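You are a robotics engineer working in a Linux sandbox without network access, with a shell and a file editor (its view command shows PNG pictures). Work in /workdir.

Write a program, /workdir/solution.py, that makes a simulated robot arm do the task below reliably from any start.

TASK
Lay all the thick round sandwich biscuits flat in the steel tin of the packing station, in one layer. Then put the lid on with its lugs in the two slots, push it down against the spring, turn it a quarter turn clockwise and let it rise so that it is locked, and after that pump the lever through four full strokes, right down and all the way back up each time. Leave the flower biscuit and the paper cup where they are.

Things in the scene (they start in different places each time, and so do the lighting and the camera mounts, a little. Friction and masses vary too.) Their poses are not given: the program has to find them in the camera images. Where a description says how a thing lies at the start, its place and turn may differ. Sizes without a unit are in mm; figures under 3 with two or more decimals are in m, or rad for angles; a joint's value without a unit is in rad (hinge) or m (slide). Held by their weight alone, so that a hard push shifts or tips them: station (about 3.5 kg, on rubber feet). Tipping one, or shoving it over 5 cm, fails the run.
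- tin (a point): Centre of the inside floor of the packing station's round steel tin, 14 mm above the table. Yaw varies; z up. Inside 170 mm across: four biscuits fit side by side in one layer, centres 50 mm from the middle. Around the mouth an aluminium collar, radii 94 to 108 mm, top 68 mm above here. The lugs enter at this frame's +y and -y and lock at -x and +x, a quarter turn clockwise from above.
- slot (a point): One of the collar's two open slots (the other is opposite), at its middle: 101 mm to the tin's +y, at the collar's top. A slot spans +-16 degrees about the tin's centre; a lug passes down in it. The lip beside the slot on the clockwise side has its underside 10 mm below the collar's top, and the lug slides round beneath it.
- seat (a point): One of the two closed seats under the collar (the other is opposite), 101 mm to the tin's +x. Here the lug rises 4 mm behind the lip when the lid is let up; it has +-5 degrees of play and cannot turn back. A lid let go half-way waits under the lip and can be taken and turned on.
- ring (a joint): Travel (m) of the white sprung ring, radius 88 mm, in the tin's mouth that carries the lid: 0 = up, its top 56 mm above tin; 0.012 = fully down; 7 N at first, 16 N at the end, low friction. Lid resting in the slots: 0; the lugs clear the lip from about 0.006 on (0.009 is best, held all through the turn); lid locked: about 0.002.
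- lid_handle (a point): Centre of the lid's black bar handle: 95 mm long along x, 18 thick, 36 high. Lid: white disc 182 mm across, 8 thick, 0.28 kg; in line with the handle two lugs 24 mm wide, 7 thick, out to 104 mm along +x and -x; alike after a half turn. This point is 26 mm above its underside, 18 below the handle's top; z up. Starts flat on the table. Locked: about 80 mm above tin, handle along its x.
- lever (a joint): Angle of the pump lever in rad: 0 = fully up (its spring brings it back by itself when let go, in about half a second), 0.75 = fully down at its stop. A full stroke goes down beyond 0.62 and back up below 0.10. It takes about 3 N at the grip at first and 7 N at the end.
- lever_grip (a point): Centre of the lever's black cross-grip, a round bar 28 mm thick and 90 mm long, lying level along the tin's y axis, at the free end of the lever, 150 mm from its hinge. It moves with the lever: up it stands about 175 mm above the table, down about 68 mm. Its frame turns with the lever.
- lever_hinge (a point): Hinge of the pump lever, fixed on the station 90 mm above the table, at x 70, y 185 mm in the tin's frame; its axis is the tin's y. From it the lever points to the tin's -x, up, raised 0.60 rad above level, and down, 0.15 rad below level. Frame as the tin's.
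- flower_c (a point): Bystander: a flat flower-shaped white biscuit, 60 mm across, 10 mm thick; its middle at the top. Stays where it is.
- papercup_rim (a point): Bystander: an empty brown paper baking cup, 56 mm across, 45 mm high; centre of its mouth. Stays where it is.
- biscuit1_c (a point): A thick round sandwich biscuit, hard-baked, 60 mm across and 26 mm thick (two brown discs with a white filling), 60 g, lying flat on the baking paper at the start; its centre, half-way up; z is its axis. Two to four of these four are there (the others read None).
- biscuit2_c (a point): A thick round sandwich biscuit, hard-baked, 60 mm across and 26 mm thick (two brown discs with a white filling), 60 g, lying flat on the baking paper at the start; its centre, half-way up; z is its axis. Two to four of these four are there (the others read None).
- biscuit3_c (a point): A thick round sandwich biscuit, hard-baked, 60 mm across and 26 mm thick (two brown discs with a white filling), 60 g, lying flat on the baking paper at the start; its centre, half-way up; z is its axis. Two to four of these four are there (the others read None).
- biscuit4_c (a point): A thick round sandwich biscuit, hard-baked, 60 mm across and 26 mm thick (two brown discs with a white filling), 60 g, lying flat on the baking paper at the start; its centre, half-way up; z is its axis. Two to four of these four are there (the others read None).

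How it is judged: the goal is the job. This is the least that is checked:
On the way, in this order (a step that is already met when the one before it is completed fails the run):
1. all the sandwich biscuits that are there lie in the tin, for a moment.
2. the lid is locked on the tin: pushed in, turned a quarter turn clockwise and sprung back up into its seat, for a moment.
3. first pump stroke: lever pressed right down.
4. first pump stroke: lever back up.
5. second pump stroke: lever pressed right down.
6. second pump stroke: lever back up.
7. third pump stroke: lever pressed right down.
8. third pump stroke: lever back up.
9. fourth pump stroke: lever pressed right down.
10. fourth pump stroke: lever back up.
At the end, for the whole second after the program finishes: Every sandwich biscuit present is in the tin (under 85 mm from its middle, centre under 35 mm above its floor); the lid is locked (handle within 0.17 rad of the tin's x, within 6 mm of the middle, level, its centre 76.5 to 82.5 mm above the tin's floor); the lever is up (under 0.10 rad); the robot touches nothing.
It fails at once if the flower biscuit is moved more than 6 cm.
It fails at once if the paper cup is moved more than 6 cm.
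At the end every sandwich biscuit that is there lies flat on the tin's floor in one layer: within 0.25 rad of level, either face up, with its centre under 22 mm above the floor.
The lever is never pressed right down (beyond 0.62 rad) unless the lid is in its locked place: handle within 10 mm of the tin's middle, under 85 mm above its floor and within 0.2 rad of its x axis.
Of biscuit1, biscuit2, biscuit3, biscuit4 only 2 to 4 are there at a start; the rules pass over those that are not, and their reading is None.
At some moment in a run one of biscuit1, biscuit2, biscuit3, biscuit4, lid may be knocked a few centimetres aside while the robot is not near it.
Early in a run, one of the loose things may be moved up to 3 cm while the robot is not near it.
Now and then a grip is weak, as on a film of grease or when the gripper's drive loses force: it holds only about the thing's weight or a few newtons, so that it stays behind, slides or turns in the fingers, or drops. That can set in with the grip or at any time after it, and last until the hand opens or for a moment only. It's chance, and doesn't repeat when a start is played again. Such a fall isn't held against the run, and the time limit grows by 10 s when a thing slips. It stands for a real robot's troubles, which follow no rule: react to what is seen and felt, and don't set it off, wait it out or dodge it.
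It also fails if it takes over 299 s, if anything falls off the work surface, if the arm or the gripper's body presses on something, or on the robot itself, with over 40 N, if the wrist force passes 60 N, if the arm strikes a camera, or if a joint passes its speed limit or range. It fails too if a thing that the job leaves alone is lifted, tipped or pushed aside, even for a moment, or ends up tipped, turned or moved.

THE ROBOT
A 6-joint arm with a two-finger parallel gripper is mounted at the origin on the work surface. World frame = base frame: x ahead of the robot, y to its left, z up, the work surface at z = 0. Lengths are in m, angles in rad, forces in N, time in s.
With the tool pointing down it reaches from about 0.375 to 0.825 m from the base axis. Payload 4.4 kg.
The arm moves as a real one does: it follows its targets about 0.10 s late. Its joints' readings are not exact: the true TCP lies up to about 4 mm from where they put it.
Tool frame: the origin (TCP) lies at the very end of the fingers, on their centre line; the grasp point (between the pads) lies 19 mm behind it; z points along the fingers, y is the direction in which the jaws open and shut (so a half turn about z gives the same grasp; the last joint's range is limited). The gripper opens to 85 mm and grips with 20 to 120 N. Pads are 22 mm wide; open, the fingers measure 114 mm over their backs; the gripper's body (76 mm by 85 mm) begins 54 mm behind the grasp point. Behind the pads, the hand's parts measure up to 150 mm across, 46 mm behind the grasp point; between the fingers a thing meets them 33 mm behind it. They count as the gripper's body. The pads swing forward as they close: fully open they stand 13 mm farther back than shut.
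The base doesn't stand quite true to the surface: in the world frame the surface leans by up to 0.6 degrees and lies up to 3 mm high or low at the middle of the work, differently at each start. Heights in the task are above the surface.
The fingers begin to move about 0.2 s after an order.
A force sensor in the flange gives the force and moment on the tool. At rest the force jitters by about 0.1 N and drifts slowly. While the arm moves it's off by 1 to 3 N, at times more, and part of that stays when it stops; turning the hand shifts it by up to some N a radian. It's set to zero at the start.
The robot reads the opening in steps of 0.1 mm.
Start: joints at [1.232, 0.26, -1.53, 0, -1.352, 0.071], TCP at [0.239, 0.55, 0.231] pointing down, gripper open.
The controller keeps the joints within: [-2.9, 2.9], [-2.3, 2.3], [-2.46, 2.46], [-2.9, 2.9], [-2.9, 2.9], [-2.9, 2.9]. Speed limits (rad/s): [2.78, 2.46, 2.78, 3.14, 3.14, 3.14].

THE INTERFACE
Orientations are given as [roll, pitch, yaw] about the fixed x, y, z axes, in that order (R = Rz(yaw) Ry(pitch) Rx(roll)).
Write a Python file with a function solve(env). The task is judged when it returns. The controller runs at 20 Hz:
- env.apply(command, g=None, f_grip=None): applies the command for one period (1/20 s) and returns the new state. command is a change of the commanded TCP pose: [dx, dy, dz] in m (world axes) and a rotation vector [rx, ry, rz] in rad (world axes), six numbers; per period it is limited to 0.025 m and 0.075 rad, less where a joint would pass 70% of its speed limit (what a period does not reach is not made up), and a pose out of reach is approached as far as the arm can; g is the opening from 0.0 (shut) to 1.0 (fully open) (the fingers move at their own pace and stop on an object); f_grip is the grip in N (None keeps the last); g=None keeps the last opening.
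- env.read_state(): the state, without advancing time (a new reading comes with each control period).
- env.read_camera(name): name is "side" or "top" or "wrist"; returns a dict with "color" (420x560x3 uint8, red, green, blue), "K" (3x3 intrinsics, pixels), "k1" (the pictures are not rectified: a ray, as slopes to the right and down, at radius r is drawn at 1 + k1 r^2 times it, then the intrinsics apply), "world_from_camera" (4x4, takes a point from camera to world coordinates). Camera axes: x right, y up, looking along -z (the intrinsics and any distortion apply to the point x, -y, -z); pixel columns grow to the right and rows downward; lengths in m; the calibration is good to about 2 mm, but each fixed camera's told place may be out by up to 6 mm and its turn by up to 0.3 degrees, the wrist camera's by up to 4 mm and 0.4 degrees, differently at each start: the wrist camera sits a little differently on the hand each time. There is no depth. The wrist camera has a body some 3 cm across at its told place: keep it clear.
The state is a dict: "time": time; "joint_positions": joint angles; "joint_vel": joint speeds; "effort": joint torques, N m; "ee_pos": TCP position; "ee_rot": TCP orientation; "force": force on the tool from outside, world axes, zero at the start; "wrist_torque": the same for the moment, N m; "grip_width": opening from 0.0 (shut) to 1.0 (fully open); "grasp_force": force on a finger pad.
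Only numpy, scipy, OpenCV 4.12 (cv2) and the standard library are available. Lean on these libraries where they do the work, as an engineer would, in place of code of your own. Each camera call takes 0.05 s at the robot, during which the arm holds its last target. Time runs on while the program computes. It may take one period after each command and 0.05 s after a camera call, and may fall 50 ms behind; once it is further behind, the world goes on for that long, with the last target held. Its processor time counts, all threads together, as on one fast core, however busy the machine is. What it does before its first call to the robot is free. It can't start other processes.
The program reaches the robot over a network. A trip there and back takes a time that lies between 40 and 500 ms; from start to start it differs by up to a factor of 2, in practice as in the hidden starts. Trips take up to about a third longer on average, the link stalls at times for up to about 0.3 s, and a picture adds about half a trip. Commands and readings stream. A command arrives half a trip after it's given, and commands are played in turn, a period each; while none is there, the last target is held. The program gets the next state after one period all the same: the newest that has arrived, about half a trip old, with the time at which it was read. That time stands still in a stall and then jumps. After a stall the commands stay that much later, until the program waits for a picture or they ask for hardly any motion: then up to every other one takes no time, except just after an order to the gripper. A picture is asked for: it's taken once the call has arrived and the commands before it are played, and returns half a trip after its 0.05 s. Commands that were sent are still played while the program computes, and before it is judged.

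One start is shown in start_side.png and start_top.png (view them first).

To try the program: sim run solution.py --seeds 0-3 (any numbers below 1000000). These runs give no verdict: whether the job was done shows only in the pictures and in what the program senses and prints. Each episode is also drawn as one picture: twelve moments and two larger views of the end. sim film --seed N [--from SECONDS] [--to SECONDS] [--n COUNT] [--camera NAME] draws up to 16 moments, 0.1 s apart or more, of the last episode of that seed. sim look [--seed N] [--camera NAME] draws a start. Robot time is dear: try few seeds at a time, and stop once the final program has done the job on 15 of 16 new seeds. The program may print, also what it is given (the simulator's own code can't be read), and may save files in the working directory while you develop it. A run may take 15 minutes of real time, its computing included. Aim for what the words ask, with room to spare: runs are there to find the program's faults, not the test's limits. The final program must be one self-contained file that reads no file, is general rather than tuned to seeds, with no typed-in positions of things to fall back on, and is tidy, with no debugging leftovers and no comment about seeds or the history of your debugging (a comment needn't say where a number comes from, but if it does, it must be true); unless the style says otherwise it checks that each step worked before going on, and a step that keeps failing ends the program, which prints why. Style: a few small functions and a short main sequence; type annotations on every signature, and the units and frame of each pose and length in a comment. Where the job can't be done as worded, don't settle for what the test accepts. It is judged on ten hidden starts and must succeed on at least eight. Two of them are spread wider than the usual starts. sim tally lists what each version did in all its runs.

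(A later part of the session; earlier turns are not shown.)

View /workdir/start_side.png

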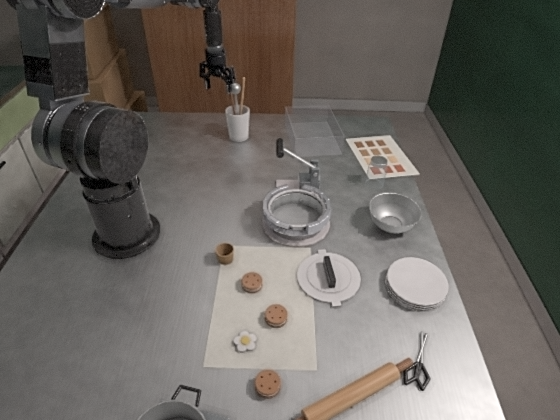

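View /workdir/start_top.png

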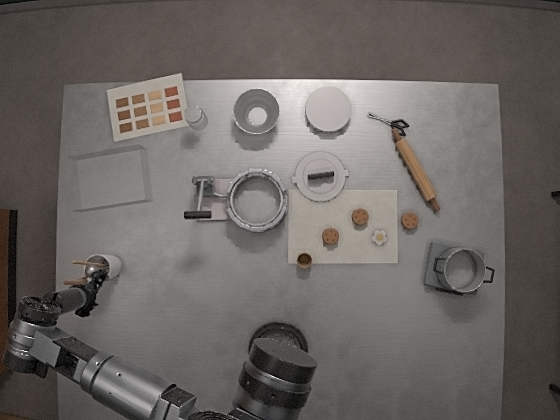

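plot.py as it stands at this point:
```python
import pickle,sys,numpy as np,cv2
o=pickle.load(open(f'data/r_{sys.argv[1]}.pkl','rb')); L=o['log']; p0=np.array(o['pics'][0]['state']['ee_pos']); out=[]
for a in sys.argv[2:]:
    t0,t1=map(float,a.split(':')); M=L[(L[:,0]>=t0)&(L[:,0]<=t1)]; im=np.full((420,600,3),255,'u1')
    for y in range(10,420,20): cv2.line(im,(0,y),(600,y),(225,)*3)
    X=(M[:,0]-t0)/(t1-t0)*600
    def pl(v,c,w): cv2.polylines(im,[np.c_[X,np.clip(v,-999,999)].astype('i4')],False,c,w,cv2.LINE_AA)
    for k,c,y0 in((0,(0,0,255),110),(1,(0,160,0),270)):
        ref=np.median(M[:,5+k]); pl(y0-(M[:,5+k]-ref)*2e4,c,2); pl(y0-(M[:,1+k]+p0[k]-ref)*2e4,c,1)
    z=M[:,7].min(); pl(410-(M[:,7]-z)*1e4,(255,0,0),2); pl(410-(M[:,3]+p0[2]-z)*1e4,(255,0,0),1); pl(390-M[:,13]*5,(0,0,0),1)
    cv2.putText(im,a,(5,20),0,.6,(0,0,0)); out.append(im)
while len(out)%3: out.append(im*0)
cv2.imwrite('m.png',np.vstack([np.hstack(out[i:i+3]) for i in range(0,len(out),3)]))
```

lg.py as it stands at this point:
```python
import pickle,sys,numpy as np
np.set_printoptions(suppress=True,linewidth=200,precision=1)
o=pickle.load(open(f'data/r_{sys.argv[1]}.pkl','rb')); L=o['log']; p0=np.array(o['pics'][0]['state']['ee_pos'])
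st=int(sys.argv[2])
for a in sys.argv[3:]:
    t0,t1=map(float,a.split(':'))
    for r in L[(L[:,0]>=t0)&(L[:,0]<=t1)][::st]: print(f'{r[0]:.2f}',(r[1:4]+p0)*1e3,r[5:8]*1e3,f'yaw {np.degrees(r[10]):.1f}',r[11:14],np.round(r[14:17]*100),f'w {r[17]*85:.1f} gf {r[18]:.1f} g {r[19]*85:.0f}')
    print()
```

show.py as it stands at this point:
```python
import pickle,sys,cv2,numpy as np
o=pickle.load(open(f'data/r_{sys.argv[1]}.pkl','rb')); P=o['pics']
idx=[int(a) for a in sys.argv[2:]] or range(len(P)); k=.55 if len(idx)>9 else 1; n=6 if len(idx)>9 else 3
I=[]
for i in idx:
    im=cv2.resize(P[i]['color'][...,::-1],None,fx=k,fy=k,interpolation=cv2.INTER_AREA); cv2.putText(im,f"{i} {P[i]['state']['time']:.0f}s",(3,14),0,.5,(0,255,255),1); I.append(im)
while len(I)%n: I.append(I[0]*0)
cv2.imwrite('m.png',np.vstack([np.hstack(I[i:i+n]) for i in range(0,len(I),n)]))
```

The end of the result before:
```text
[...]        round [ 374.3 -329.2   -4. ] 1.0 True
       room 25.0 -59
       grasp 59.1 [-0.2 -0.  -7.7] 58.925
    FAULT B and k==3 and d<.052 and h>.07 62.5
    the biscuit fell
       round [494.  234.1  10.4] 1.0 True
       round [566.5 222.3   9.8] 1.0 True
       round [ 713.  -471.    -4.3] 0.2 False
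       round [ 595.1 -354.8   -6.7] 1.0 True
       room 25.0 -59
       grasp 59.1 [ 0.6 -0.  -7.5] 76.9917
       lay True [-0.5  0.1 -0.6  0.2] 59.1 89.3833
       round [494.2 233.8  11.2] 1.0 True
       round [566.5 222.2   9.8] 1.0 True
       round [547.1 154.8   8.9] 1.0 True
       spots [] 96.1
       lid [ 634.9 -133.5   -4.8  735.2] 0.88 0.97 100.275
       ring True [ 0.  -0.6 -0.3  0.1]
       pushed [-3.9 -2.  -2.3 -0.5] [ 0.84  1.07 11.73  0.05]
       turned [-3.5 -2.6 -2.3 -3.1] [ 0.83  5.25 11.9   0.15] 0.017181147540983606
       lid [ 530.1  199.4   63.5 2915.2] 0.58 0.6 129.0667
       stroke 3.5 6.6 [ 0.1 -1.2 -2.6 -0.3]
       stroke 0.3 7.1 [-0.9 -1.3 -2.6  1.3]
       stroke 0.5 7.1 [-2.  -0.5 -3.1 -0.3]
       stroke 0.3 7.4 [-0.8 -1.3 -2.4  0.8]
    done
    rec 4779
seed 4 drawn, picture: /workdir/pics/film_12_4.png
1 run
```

```bash
cd /workdir; python3 plot.py 7658 86:100; cp m.png m2.png; python3 lg.py 7658 3 89:96; python3 lg.py 5400 4 82:94; python3 show.py 5400 11 12 13 14 15 16 17 18 19
```

View /workdir/m.png

```text
89.03 [517.7 122.1  83.2] [518.1 122.3  85.2] yaw 83.1 [-3.4 -1.4 -1.5] [-23.  58.   1.] w 17.2 gf 50.9 g 0
89.17 [517.7 122.1  82.6] [518.  122.3  84.2] yaw 83.1 [ 0.3 -0.4  3.3] [ 3. 18. -1.] w 17.2 gf 51.4 g 0
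89.33 [517.7 122.1  88. ] [518.  122.3  83.8] yaw 83.1 [-1.5 -0.7  4.8] [-6. 54.  0.] w 17.2 gf 51.7 g 0
89.47 [517.7 122.1  88. ] [518.  122.3  83.5] yaw 83.1 [-1.6 -0.9  4.9] [-2. 54.  1.] w 17.2 gf 51.6 g 0
89.63 [517.7 122.1  88. ] [516.7 121.9  83.9] yaw 83.1 [ 0.2 -0.2  4.7] [ 16. -19.  -1.] w 17.2 gf 51.7 g 0
89.78 [517.7 122.1  88. ] [516.2 121.7  85.4] yaw 83.1 [-0.6 -0.2 -2.3] [-1.  6. -0.] w 17.2 gf 50.8 g 0
89.93 [517.7 122.1  88. ] [516.5 121.8  86.8] yaw 83.1 [-0.8 -0.5 -3. ] [-3.  4.  1.] w 17.2 gf 50.8 g 0
90.08 [517.7 122.1  87.4] [516.5 121.8  87.3] yaw 83.1 [-0.8 -0.5 -3.1] [-2.  4.  0.] w 17.2 gf 50.8 g 0
90.22 [517.7 122.1  86.5] [516.4 121.8  87.3] yaw 83.1 [-0.6 -0.7 -3.2] [-2.  4.  1.] w 17.2 gf 50.8 g 0
90.38 [517.7 122.1  85.6] [516.4 121.8  87.3] yaw 83.1 [-0.7 -0.6 -3.1] [-2.  3.  0.] w 17.2 gf 50.8 g 0
90.53 [517.7 122.1  84.7] [516.7 121.9  87.5] yaw 83.1 [-0.9 -1.  -3.4] [-1.  5.  0.] w 17.2 gf 50.8 g 0
90.67 [517.7 122.1  83.8] [517.4 122.1  88.1] yaw 83.1 [-1.  -0.3 -3.1] [-3.  5.  0.] w 17.2 gf 50.8 g 0
90.83 [517.7 122.1  82.9] [518.1 122.3  87.7] yaw 83.1 [-6.9 -2.6 -1.4] [-45. 114.   1.] w 17.2 gf 51.0 g 0
90.97 [517.7 122.1  82. ] [518.1 122.3  85.9] yaw 83.1 [-6.3 -2.3 -1.4] [-43. 108.  -0.] w 17.2 gf 51.0 g 0
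91.13 [517.7 122.1  81.1] [518.2 122.4  84.8] yaw 83.1 [-7.8 -3.3 -0.8] [-54. 134.   1.] w 17.2 gf 51.1 g 0
91.28 [517.7 122.1  80.2] [518.2 122.4  84.3] yaw 83.1 [-9.9 -5.1  1.7] [-79. 190.   1.] w 17.2 gf 51.3 g 0
91.43 [517.7 122.1  79.3] [518.3 122.4  83.8] yaw 83.1 [-13.3  -6.    7.3] [-98. 258.  -0.] w 17.2 gf 52.1 g 0
91.52 [517.7 122.1  78.4] [518.3 122.4  83.4] yaw 83.1 [-14.7  -6.5   7.8] [-104.  284.    0.] w 17.2 gf 52.3 g 0
91.73 [517.7 122.1  78.4] [518.4 122.4  82.5] yaw 83.1 [-16.6  -7.2   8.8] [-114.  320.    0.] w 17.2 gf 52.5 g 0
91.88 [517.7 122.1  77.5] [518.5 122.4  82.3] yaw 83.1 [-15.6  -6.7   8.6] [-102.  305.    1.] w 17.2 gf 52.3 g 0
92.03 [517.7 122.1  76.6] [518.8 122.6  82. ] yaw 83.1 [-16.7  -6.4   9.1] [-98. 325.   3.] w 17.2 gf 52.4 g 0
92.17 [517.7 122.1  75.7] [519.  122.6  81.4] yaw 83.1 [-16.1  -6.2   9.5] [-95. 319.   5.] w 17.2 gf 52.4 g 0
92.32 [517.7 122.1  75. ] [519.3 122.7  80.7] yaw 83.1 [-16.7  -6.7   9.6] [-102.  327.    7.] w 17.2 gf 52.5 g 0
92.47 [517.7 122.1  74.9] [519.6 122.8  79.9] yaw 83.1 [-16.3  -6.5  10.6] [-105.  334.    7.] w 17.2 gf 52.6 g 0
92.63 [517.7 122.1  74.9] [519.8 122.9  79.3] yaw 83.1 [-16.2  -6.8  11. ] [-109.  330.    6.] w 17.2 gf 52.6 g 0
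92.77 [517.7 122.1  74.9] [519.8 122.9  79.2] yaw 83.1 [-16.2  -6.6  10. ] [-109.  328.    7.] w 17.2 gf 52.5 g 0
92.92 [517.4 122.   74.1] [519.8 122.9  79.2] yaw 83.1 [-16.1  -6.9   9.9] [-109.  329.    7.] w 17.2 gf 52.5 g 0
93.08 [517.  121.9  73.3] [519.8 122.9  79.2] yaw 83.1 [-16.1  -7.1   9.9] [-109.  328.    7.] w 17.2 gf 52.5 g 0
93.22 [516.6 121.7  72.5] [520.6 123.1  79.2] yaw 83.1 [-16.6  -6.    9.4] [-100.  350.   14.] w 17.2 gf 52.5 g 0
93.38 [516.3 121.6  71.9] [521.2 123.3  79.2] yaw 83.1 [-16.2  -6.    9. ] [-101.  361.   17.] w 17.2 gf 52.6 g 0
93.53 [516.3 121.6  71.9] [521.3 123.4  78.7] yaw 83.1 [-12.1  -4.6  10.5] [-85. 289.  13.] w 17.2 gf 52.8 g 0
93.67 [516.3 121.6  71.9] [522.  123.6  78.3] yaw 83.1 [-4.6 -2.  -0.3] [-38. 177.   7.] w 17.2 gf 51.5 g 0
93.82 [516.3 121.6  71.9] [521.8 123.5  77.2] yaw 83.1 [0.4 0.2 9.8] [ 4. 50.  2.] w 17.2 gf 52.6 g 0
93.98 [516.3 121.6  71.9] [521.6 123.5  76.9] yaw 83.1 [ 1.3 -0.   9.6] [-5. 37. -1.] w 17.2 gf 52.6 g 0
94.12 [516.3 121.6  71.9] [521.6 123.5  76.9] yaw 83.1 [ 1.5 -0.3  9.9] [-5. 37. -0.] w 17.2 gf 52.6 g 0
94.28 [516.3 121.6  71.9] [521.6 123.4  76.9] yaw 81.6 [-1.7 -2.   9.8] [-31.  93.  19.] w 17.2 gf 52.6 g 0
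94.42 [516.3 121.6  71.9] [521.6 123.4  76.9] yaw 78.5 [ 0.1 -1.6  9.6] [-31.  89.  19.] w 17.2 gf 52.6 g 0
94.58 [516.3 121.6  71.9] [521.6 123.4  76.9] yaw 75.1 [-0.6 -1.5  9.7] [-30.  91.  20.] w 17.2 gf 52.6 g 0
94.72 [516.3 121.6  71.9] [521.6 123.4  76.9] yaw 71.7 [-0.9 -1.1  9.8] [-28.  91.  18.] w 17.2 gf 52.7 g 0
94.88 [516.3 121.6  71.9] [521.6 123.4  76.9] yaw 68.3 [-0.6 -1.5  9.5] [-29.  88.  19.] w 17.2 gf 52.7 g 0
95.02 [516.2 121.6  71.9] [521.6 123.4  76.9] yaw 65.1 [ 0.2 -0.7  9.6] [-26.  86.  18.] w 17.2 gf 52.6 g 0
95.18 [516.2 121.6  71.9] [521.6 123.4  76.9] yaw 61.3 [-0.3 -1.8  9.9] [-27.  85.  18.] w 17.2 gf 52.6 g 0
95.32 [516.2 121.7  71.9] [521.6 123.4  76.9] yaw 58.2 [-0.7 -1.   9.5] [-26.  85.  18.] w 17.2 gf 52.6 g 0
95.47 [516.2 121.7  71.9] [521.6 123.4  76.9] yaw 54.6 [ 0.7 -1.3  9.9] [-25.  83.  18.] w 17.2 gf 52.6 g 0
95.63 [516.2 121.7  71.9] [521.6 123.4  76.9] yaw 51.0 [ 0.8 -1.4  9.5] [-24.  82.  18.] w 17.2 gf 52.6 g 0
95.77 [516.2 121.7  71.9] [521.6 123.4  76.9] yaw 48.0 [ 1.5 -1.2  9.8] [-24.  81.  18.] w 17.2 gf 52.6 g 0
95.93 [516.2 121.7  71.9] [521.6 123.4  76.9] yaw 44.5 [ 1.3 -1.   9.7] [-22.  78.  16.] w 17.2 gf 52.6 g 0

82.03 [490.  164.3 128.6] [490.9 164.7 135.2] yaw 91.4 [-0.   0.9  0.6] [1. 1. 0.] w 50.0 gf 0.0 g 50
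82.23 [490.  164.3 125.5] [489.9 164.3 128.9] yaw 91.4 [-0.3 -0.1  0.2] [1. 1. 0.] w 50.0 gf 0.0 g 50
82.43 [490.  164.3 124.9] [490.1 164.3 125.9] yaw 91.4 [-0.5  0.3  0.4] [1. 1. 1.] w 50.0 gf 0.0 g 50
82.63 [490.  164.3 124.9] [490.2 164.4 125.5] yaw 91.4 [-0.7  0.1  0.3] [1. 1. 0.] w 50.0 gf 0.0 g 50
82.83 [490.  164.3 124.9] [490.2 164.4 125.5] yaw 91.4 [-0.7  0.4  0.4] [1. 1. 0.] w 50.0 gf 0.0 g 50
83.03 [490.  164.3 120.9] [490.2 164.4 125.5] yaw 91.4 [-1.2  0.2  0.3] [-0.  3.  1.] w 50.0 gf 0.0 g 50
83.17 [490.  164.3 116.9] [491.1 164.8 124.2] yaw 91.4 [0.1 0.5 0.1] [1. 1. 1.] w 50.0 gf 0.0 g 50
83.43 [490.  164.3 114.9] [489.5 164.1 118.2] yaw 91.4 [-0.4  0.2 -0.1] [1. 2. 1.] w 50.0 gf 0.0 g 50
83.63 [490.  164.3 110.9] [490.8 164.7 117.3] yaw 91.4 [-0.8  0.6 -0.1] [0. 1. 0.] w 50.0 gf 0.0 g 50
83.83 [490.  164.3 106.9] [490.1 164.4 112.9] yaw 91.4 [-1.2 -0.5  0.3] [1. 1. 1.] w 50.0 gf 0.0 g 50
83.89 [490.  164.3 103.9] [490.  164.3 111.5] yaw 91.4 [-0.6  0.2  0.3] [1. 1. 0.] w 50.0 gf 0.0 g 50
84.23 [490.  164.3 101.9] [489.8 164.2 105.8] yaw 91.4 [-0.9  0.5  0.3] [1. 3. 0.] w 50.0 gf 0.0 g 50
84.43 [490.  164.3  98.5] [490.5 164.5 104.5] yaw 91.4 [-0.4  0.8  0.5] [1. 0. 1.] w 50.0 gf 0.0 g 50
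84.62 [490.  164.3  96.2] [490.3 164.4 100.7] yaw 91.4 [-0.5  0.1  0.2] [1. 1. 0.] w 50.0 gf 0.0 g 50
84.83 [490.  164.3  95. ] [490.  164.3  97.3] yaw 91.4 [-0.6  0.1  0.5] [1. 0. 1.] w 50.0 gf 0.0 g 50
85.03 [490.  164.3  94.9] [490.  164.8  95.9] yaw 91.3 [-0.7  0.3  0.5] [1. 1. 1.] w 50.0 gf 0.0 g 50
85.23 [490.  164.3  94.9] [490.  164.8  95.5] yaw 91.3 [-1.   0.3  0.3] [ 1.  1. -0.] w 50.0 gf 0.0 g 50
85.43 [490.  164.3  94.9] [490.  164.8  95.5] yaw 91.3 [-0.7  0.5  0.2] [1. 1. 1.] w 50.0 gf 0.0 g 0
85.62 [490.  164.3  94.9] [490.  164.8  95.5] yaw 91.3 [-0.9  0.1  0.4] [1. 1. 1.] w 50.0 gf 0.0 g 0
85.83 [490.  164.3  94.9] [489.6 164.6  95.3] yaw 91.3 [-30.1  -4.7   9.3] [-85. 516.  14.] w 20.8 gf 13.6 g 0
86.03 [490.  164.3  94.9] [489.8 164.7  95.2] yaw 91.4 [-3.6 -1.8  5. ] [-43.   0.  20.] w 18.2 gf 48.2 g 0
86.42 [490.  164.3  98.1] [489.8 164.7  95.2] yaw 91.4 [-3.4 -1.8  5.3] [-42.  -1.  21.] w 18.2 gf 48.2 g 0
86.67 [490.  164.3 116.2] [489.8 164.7  95.2] yaw 91.4 [-3.4 -1.8  5.2] [-42.  -1.  21.] w 18.2 gf 48.2 g 0
86.87 [490.  164.3 116.7] [485.8 163.   97.5] yaw 91.4 [  5.6   6.6 -16.7] [  82. -219.  -22.] w 18.2 gf 51.6 g 0
87.08 [487.4 168.1 116.7] [488.4 164.1 114.1] yaw 91.4 [-0.4  0.3 -3.3] [-2. -3.  1.] w 17.6 gf 46.8 g 0
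87.28 [487.1 168.5 116.7] [488.2 165.6 115.8] yaw 92.5 [ 0.1  0.2 -2.9] [-1.  1. -0.] w 17.6 gf 46.9 g 0
87.47 [487.1 168.5 116.4] [487.  168.4 116. ] yaw 93.2 [-0.7  0.2 -3.3] [-0.  2.  0.] w 17.6 gf 46.9 g 0
87.67 [487.1 168.5 114. ] [487.3 168.8 117.1] yaw 93.2 [-0.8 -0.  -2.9] [0. 1. 0.] w 17.6 gf 46.9 g 0
87.87 [487.1 168.5 109.4] [487.3 169.  117.2] yaw 93.2 [-0.6  0.3 -3.4] [0. 1. 1.] w 17.6 gf 46.9 g 0
88.08 [487.1 168.5 104.4] [490.3 170.4 116.2] yaw 93.3 [-0.4  0.6 -2.4] [ 2. -2.  1.] w 17.6 gf 46.9 g 0
88.27 [487.1 168.5 101.4] [488.2 169.5 107.5] yaw 93.3 [ 0.2  2.2 -0.3] [53.  5. -6.] w 17.1 gf 48.0 g 0
88.35 [487.1 168.5 100.7] [487.2 169.1 104. ] yaw 93.3 [0.7 0.9 4. ] [56. 10. -9.] w 16.8 gf 49.2 g 0
88.67 [487.1 168.5 100.7] [487.3 169.1 101.5] yaw 93.3 [0.1 0.5 6.3] [54. 33. -3.] w 16.8 gf 49.4 g 0
88.88 [487.1 168.5 100.7] [487.3 169.1 101.4] yaw 93.3 [0.3 0.5 5.8] [54. 31. -2.] w 16.8 gf 49.4 g 0
89.29 [487.1 168.5  99.8] [487.3 169.1 101.4] yaw 93.3 [0.1 0.3 5.9] [54. 31. -3.] w 16.8 gf 49.4 g 0
89.49 [487.1 168.5  98.9] [487.7 169.3 101.4] yaw 93.3 [-1.2 -0.3  5.6] [39. 69. 12.] w 16.8 gf 49.6 g 0
89.69 [487.1 168.5  98. ] [487.8 169.3 100.6] yaw 93.3 [-0.1 -0.1  6.6] [39. 44.  5.] w 16.8 gf 49.7 g 0
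89.89 [487.1 168.5  97.1] [487.6 169.2  99.3] yaw 93.3 [ 1.  -0.6  7.4] [36. 19. -2.] w 16.8 gf 49.8 g 0
90.09 [487.1 168.5  96.2] [487.6 169.2  98.6] yaw 93.3 [ 0.9 -0.7  7.4] [33. 27.  1.] w 16.8 gf 49.9 g 0
90.29 [487.1 168.5  95.3] [487.7 169.2  97.7] yaw 93.3 [ 0.7 -1.2  8.2] [29. 26.  2.] w 16.8 gf 49.9 g 0
90.48 [487.1 168.5  94.4] [487.8 169.1  96.9] yaw 93.3 [-0.9  1.4  7.6] [96. 23. -3.] w 16.8 gf 50.0 g 0
90.69 [487.1 168.5  93.5] [487.8 169.   95.9] yaw 93.3 [-0.2 -1.5  8.5] [41.  4.  1.] w 16.8 gf 50.1 g 0
90.89 [487.1 168.5  92.6] [487.8 169.   95.1] yaw 93.3 [-0.4 -1.8  8.7] [32.  4.  1.] w 16.8 gf 50.2 g 0
91.09 [487.1 168.5  98.6] [487.8 169.   94.2] yaw 93.3 [-0.  -2.4  9.4] [23.  5.  2.] w 16.8 gf 50.3 g 50
91.29 [487.1 168.5  98.6] [487.6 168.9  94.1] yaw 93.3 [ 2.4 -0.4  8.6] [ 64. -58.  -8.] w 16.8 gf 50.2 g 50
91.48 [487.1 168.5  98.6] [486.1 168.2  94.2] yaw 93.3 [-0.6  0.8  0. ] [0. 2. 0.] w 33.7 gf 0.0 g 50
91.69 [487.1 168.5  98.6] [485.7 168.   96.3] yaw 93.3 [-0.1  0.5  0.3] [ 1.  1. -0.] w 50.0 gf 0.0 g 50
91.89 [487.1 168.5  98.6] [486.  168.2  98.1] yaw 93.3 [-0.7  0.6 -0.4] [1. 0. 1.] w 50.0 gf 0.0 g 50
92.08 [487.1 168.5 111.8] [485.8 168.1  98.2] yaw 93.3 [-0.8  0.6 -0.3] [0. 0. 0.] w 50.0 gf 0.0 g 50
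92.29 [487.1 168.5 143.4] [483.9 167.2 107.4] yaw 93.3 [-0.1  0.9 -0.5] [0. 2. 0.] w 50.0 gf 0.0 g 50
92.49 [487.  168.5 150.1] [488.1 169.  143.6] yaw 93.3 [-1.9  0.3 -1.6] [0. 1. 1.] w 50.0 gf 0.0 g 85
92.69 [484.  166.9 158.4] [490.3 170.  156.8] yaw 93.3 [-0.4  0.6 -0.2] [1. 2. 0.] w 50.0 gf 0.0 g 85
92.89 [474.2 161.9 184.5] [485.  167.7 157.4] yaw 89.7 [-0.2  0.9 -1.2] [ 2. -1.  1.] w 67.7 gf 0.0 g 85
93.09 [461.4 155.3 218.9] [475.4 163.5 179.3] yaw 78.8 [ 0.9  0.5 -0.3] [ 1. -1.  1.] w 85.0 gf 0.0 g 85
93.29 [451.7 150.3 245. ] [462.7 157.8 216.6] yaw 64.3 [ 0.1  0.5 -1.1] [-0.  0. -0.] w 85.0 gf 0.0 g 85
93.49 [448.6 148.7 253.3] [450.4 152.4 242.6] yaw 53.0 [-0.4 -0.2 -0.4] [-1.  2. -0.] w 85.0 gf 0.0 g 85
93.69 [448.6 148.7 253.4] [447.3 151.  252.4] yaw 49.0 [ 0.5 -0.1 -0. ] [-0.  0. -1.] w 85.0 gf 0.0 g 85
93.87 [448.6 148.7 253.4] [447.7 150.1 252.9] yaw 48.5 [ 0.6 -0.2 -0.6] [-0.  1. -0.] w 85.0 gf 0.0 g 85
```

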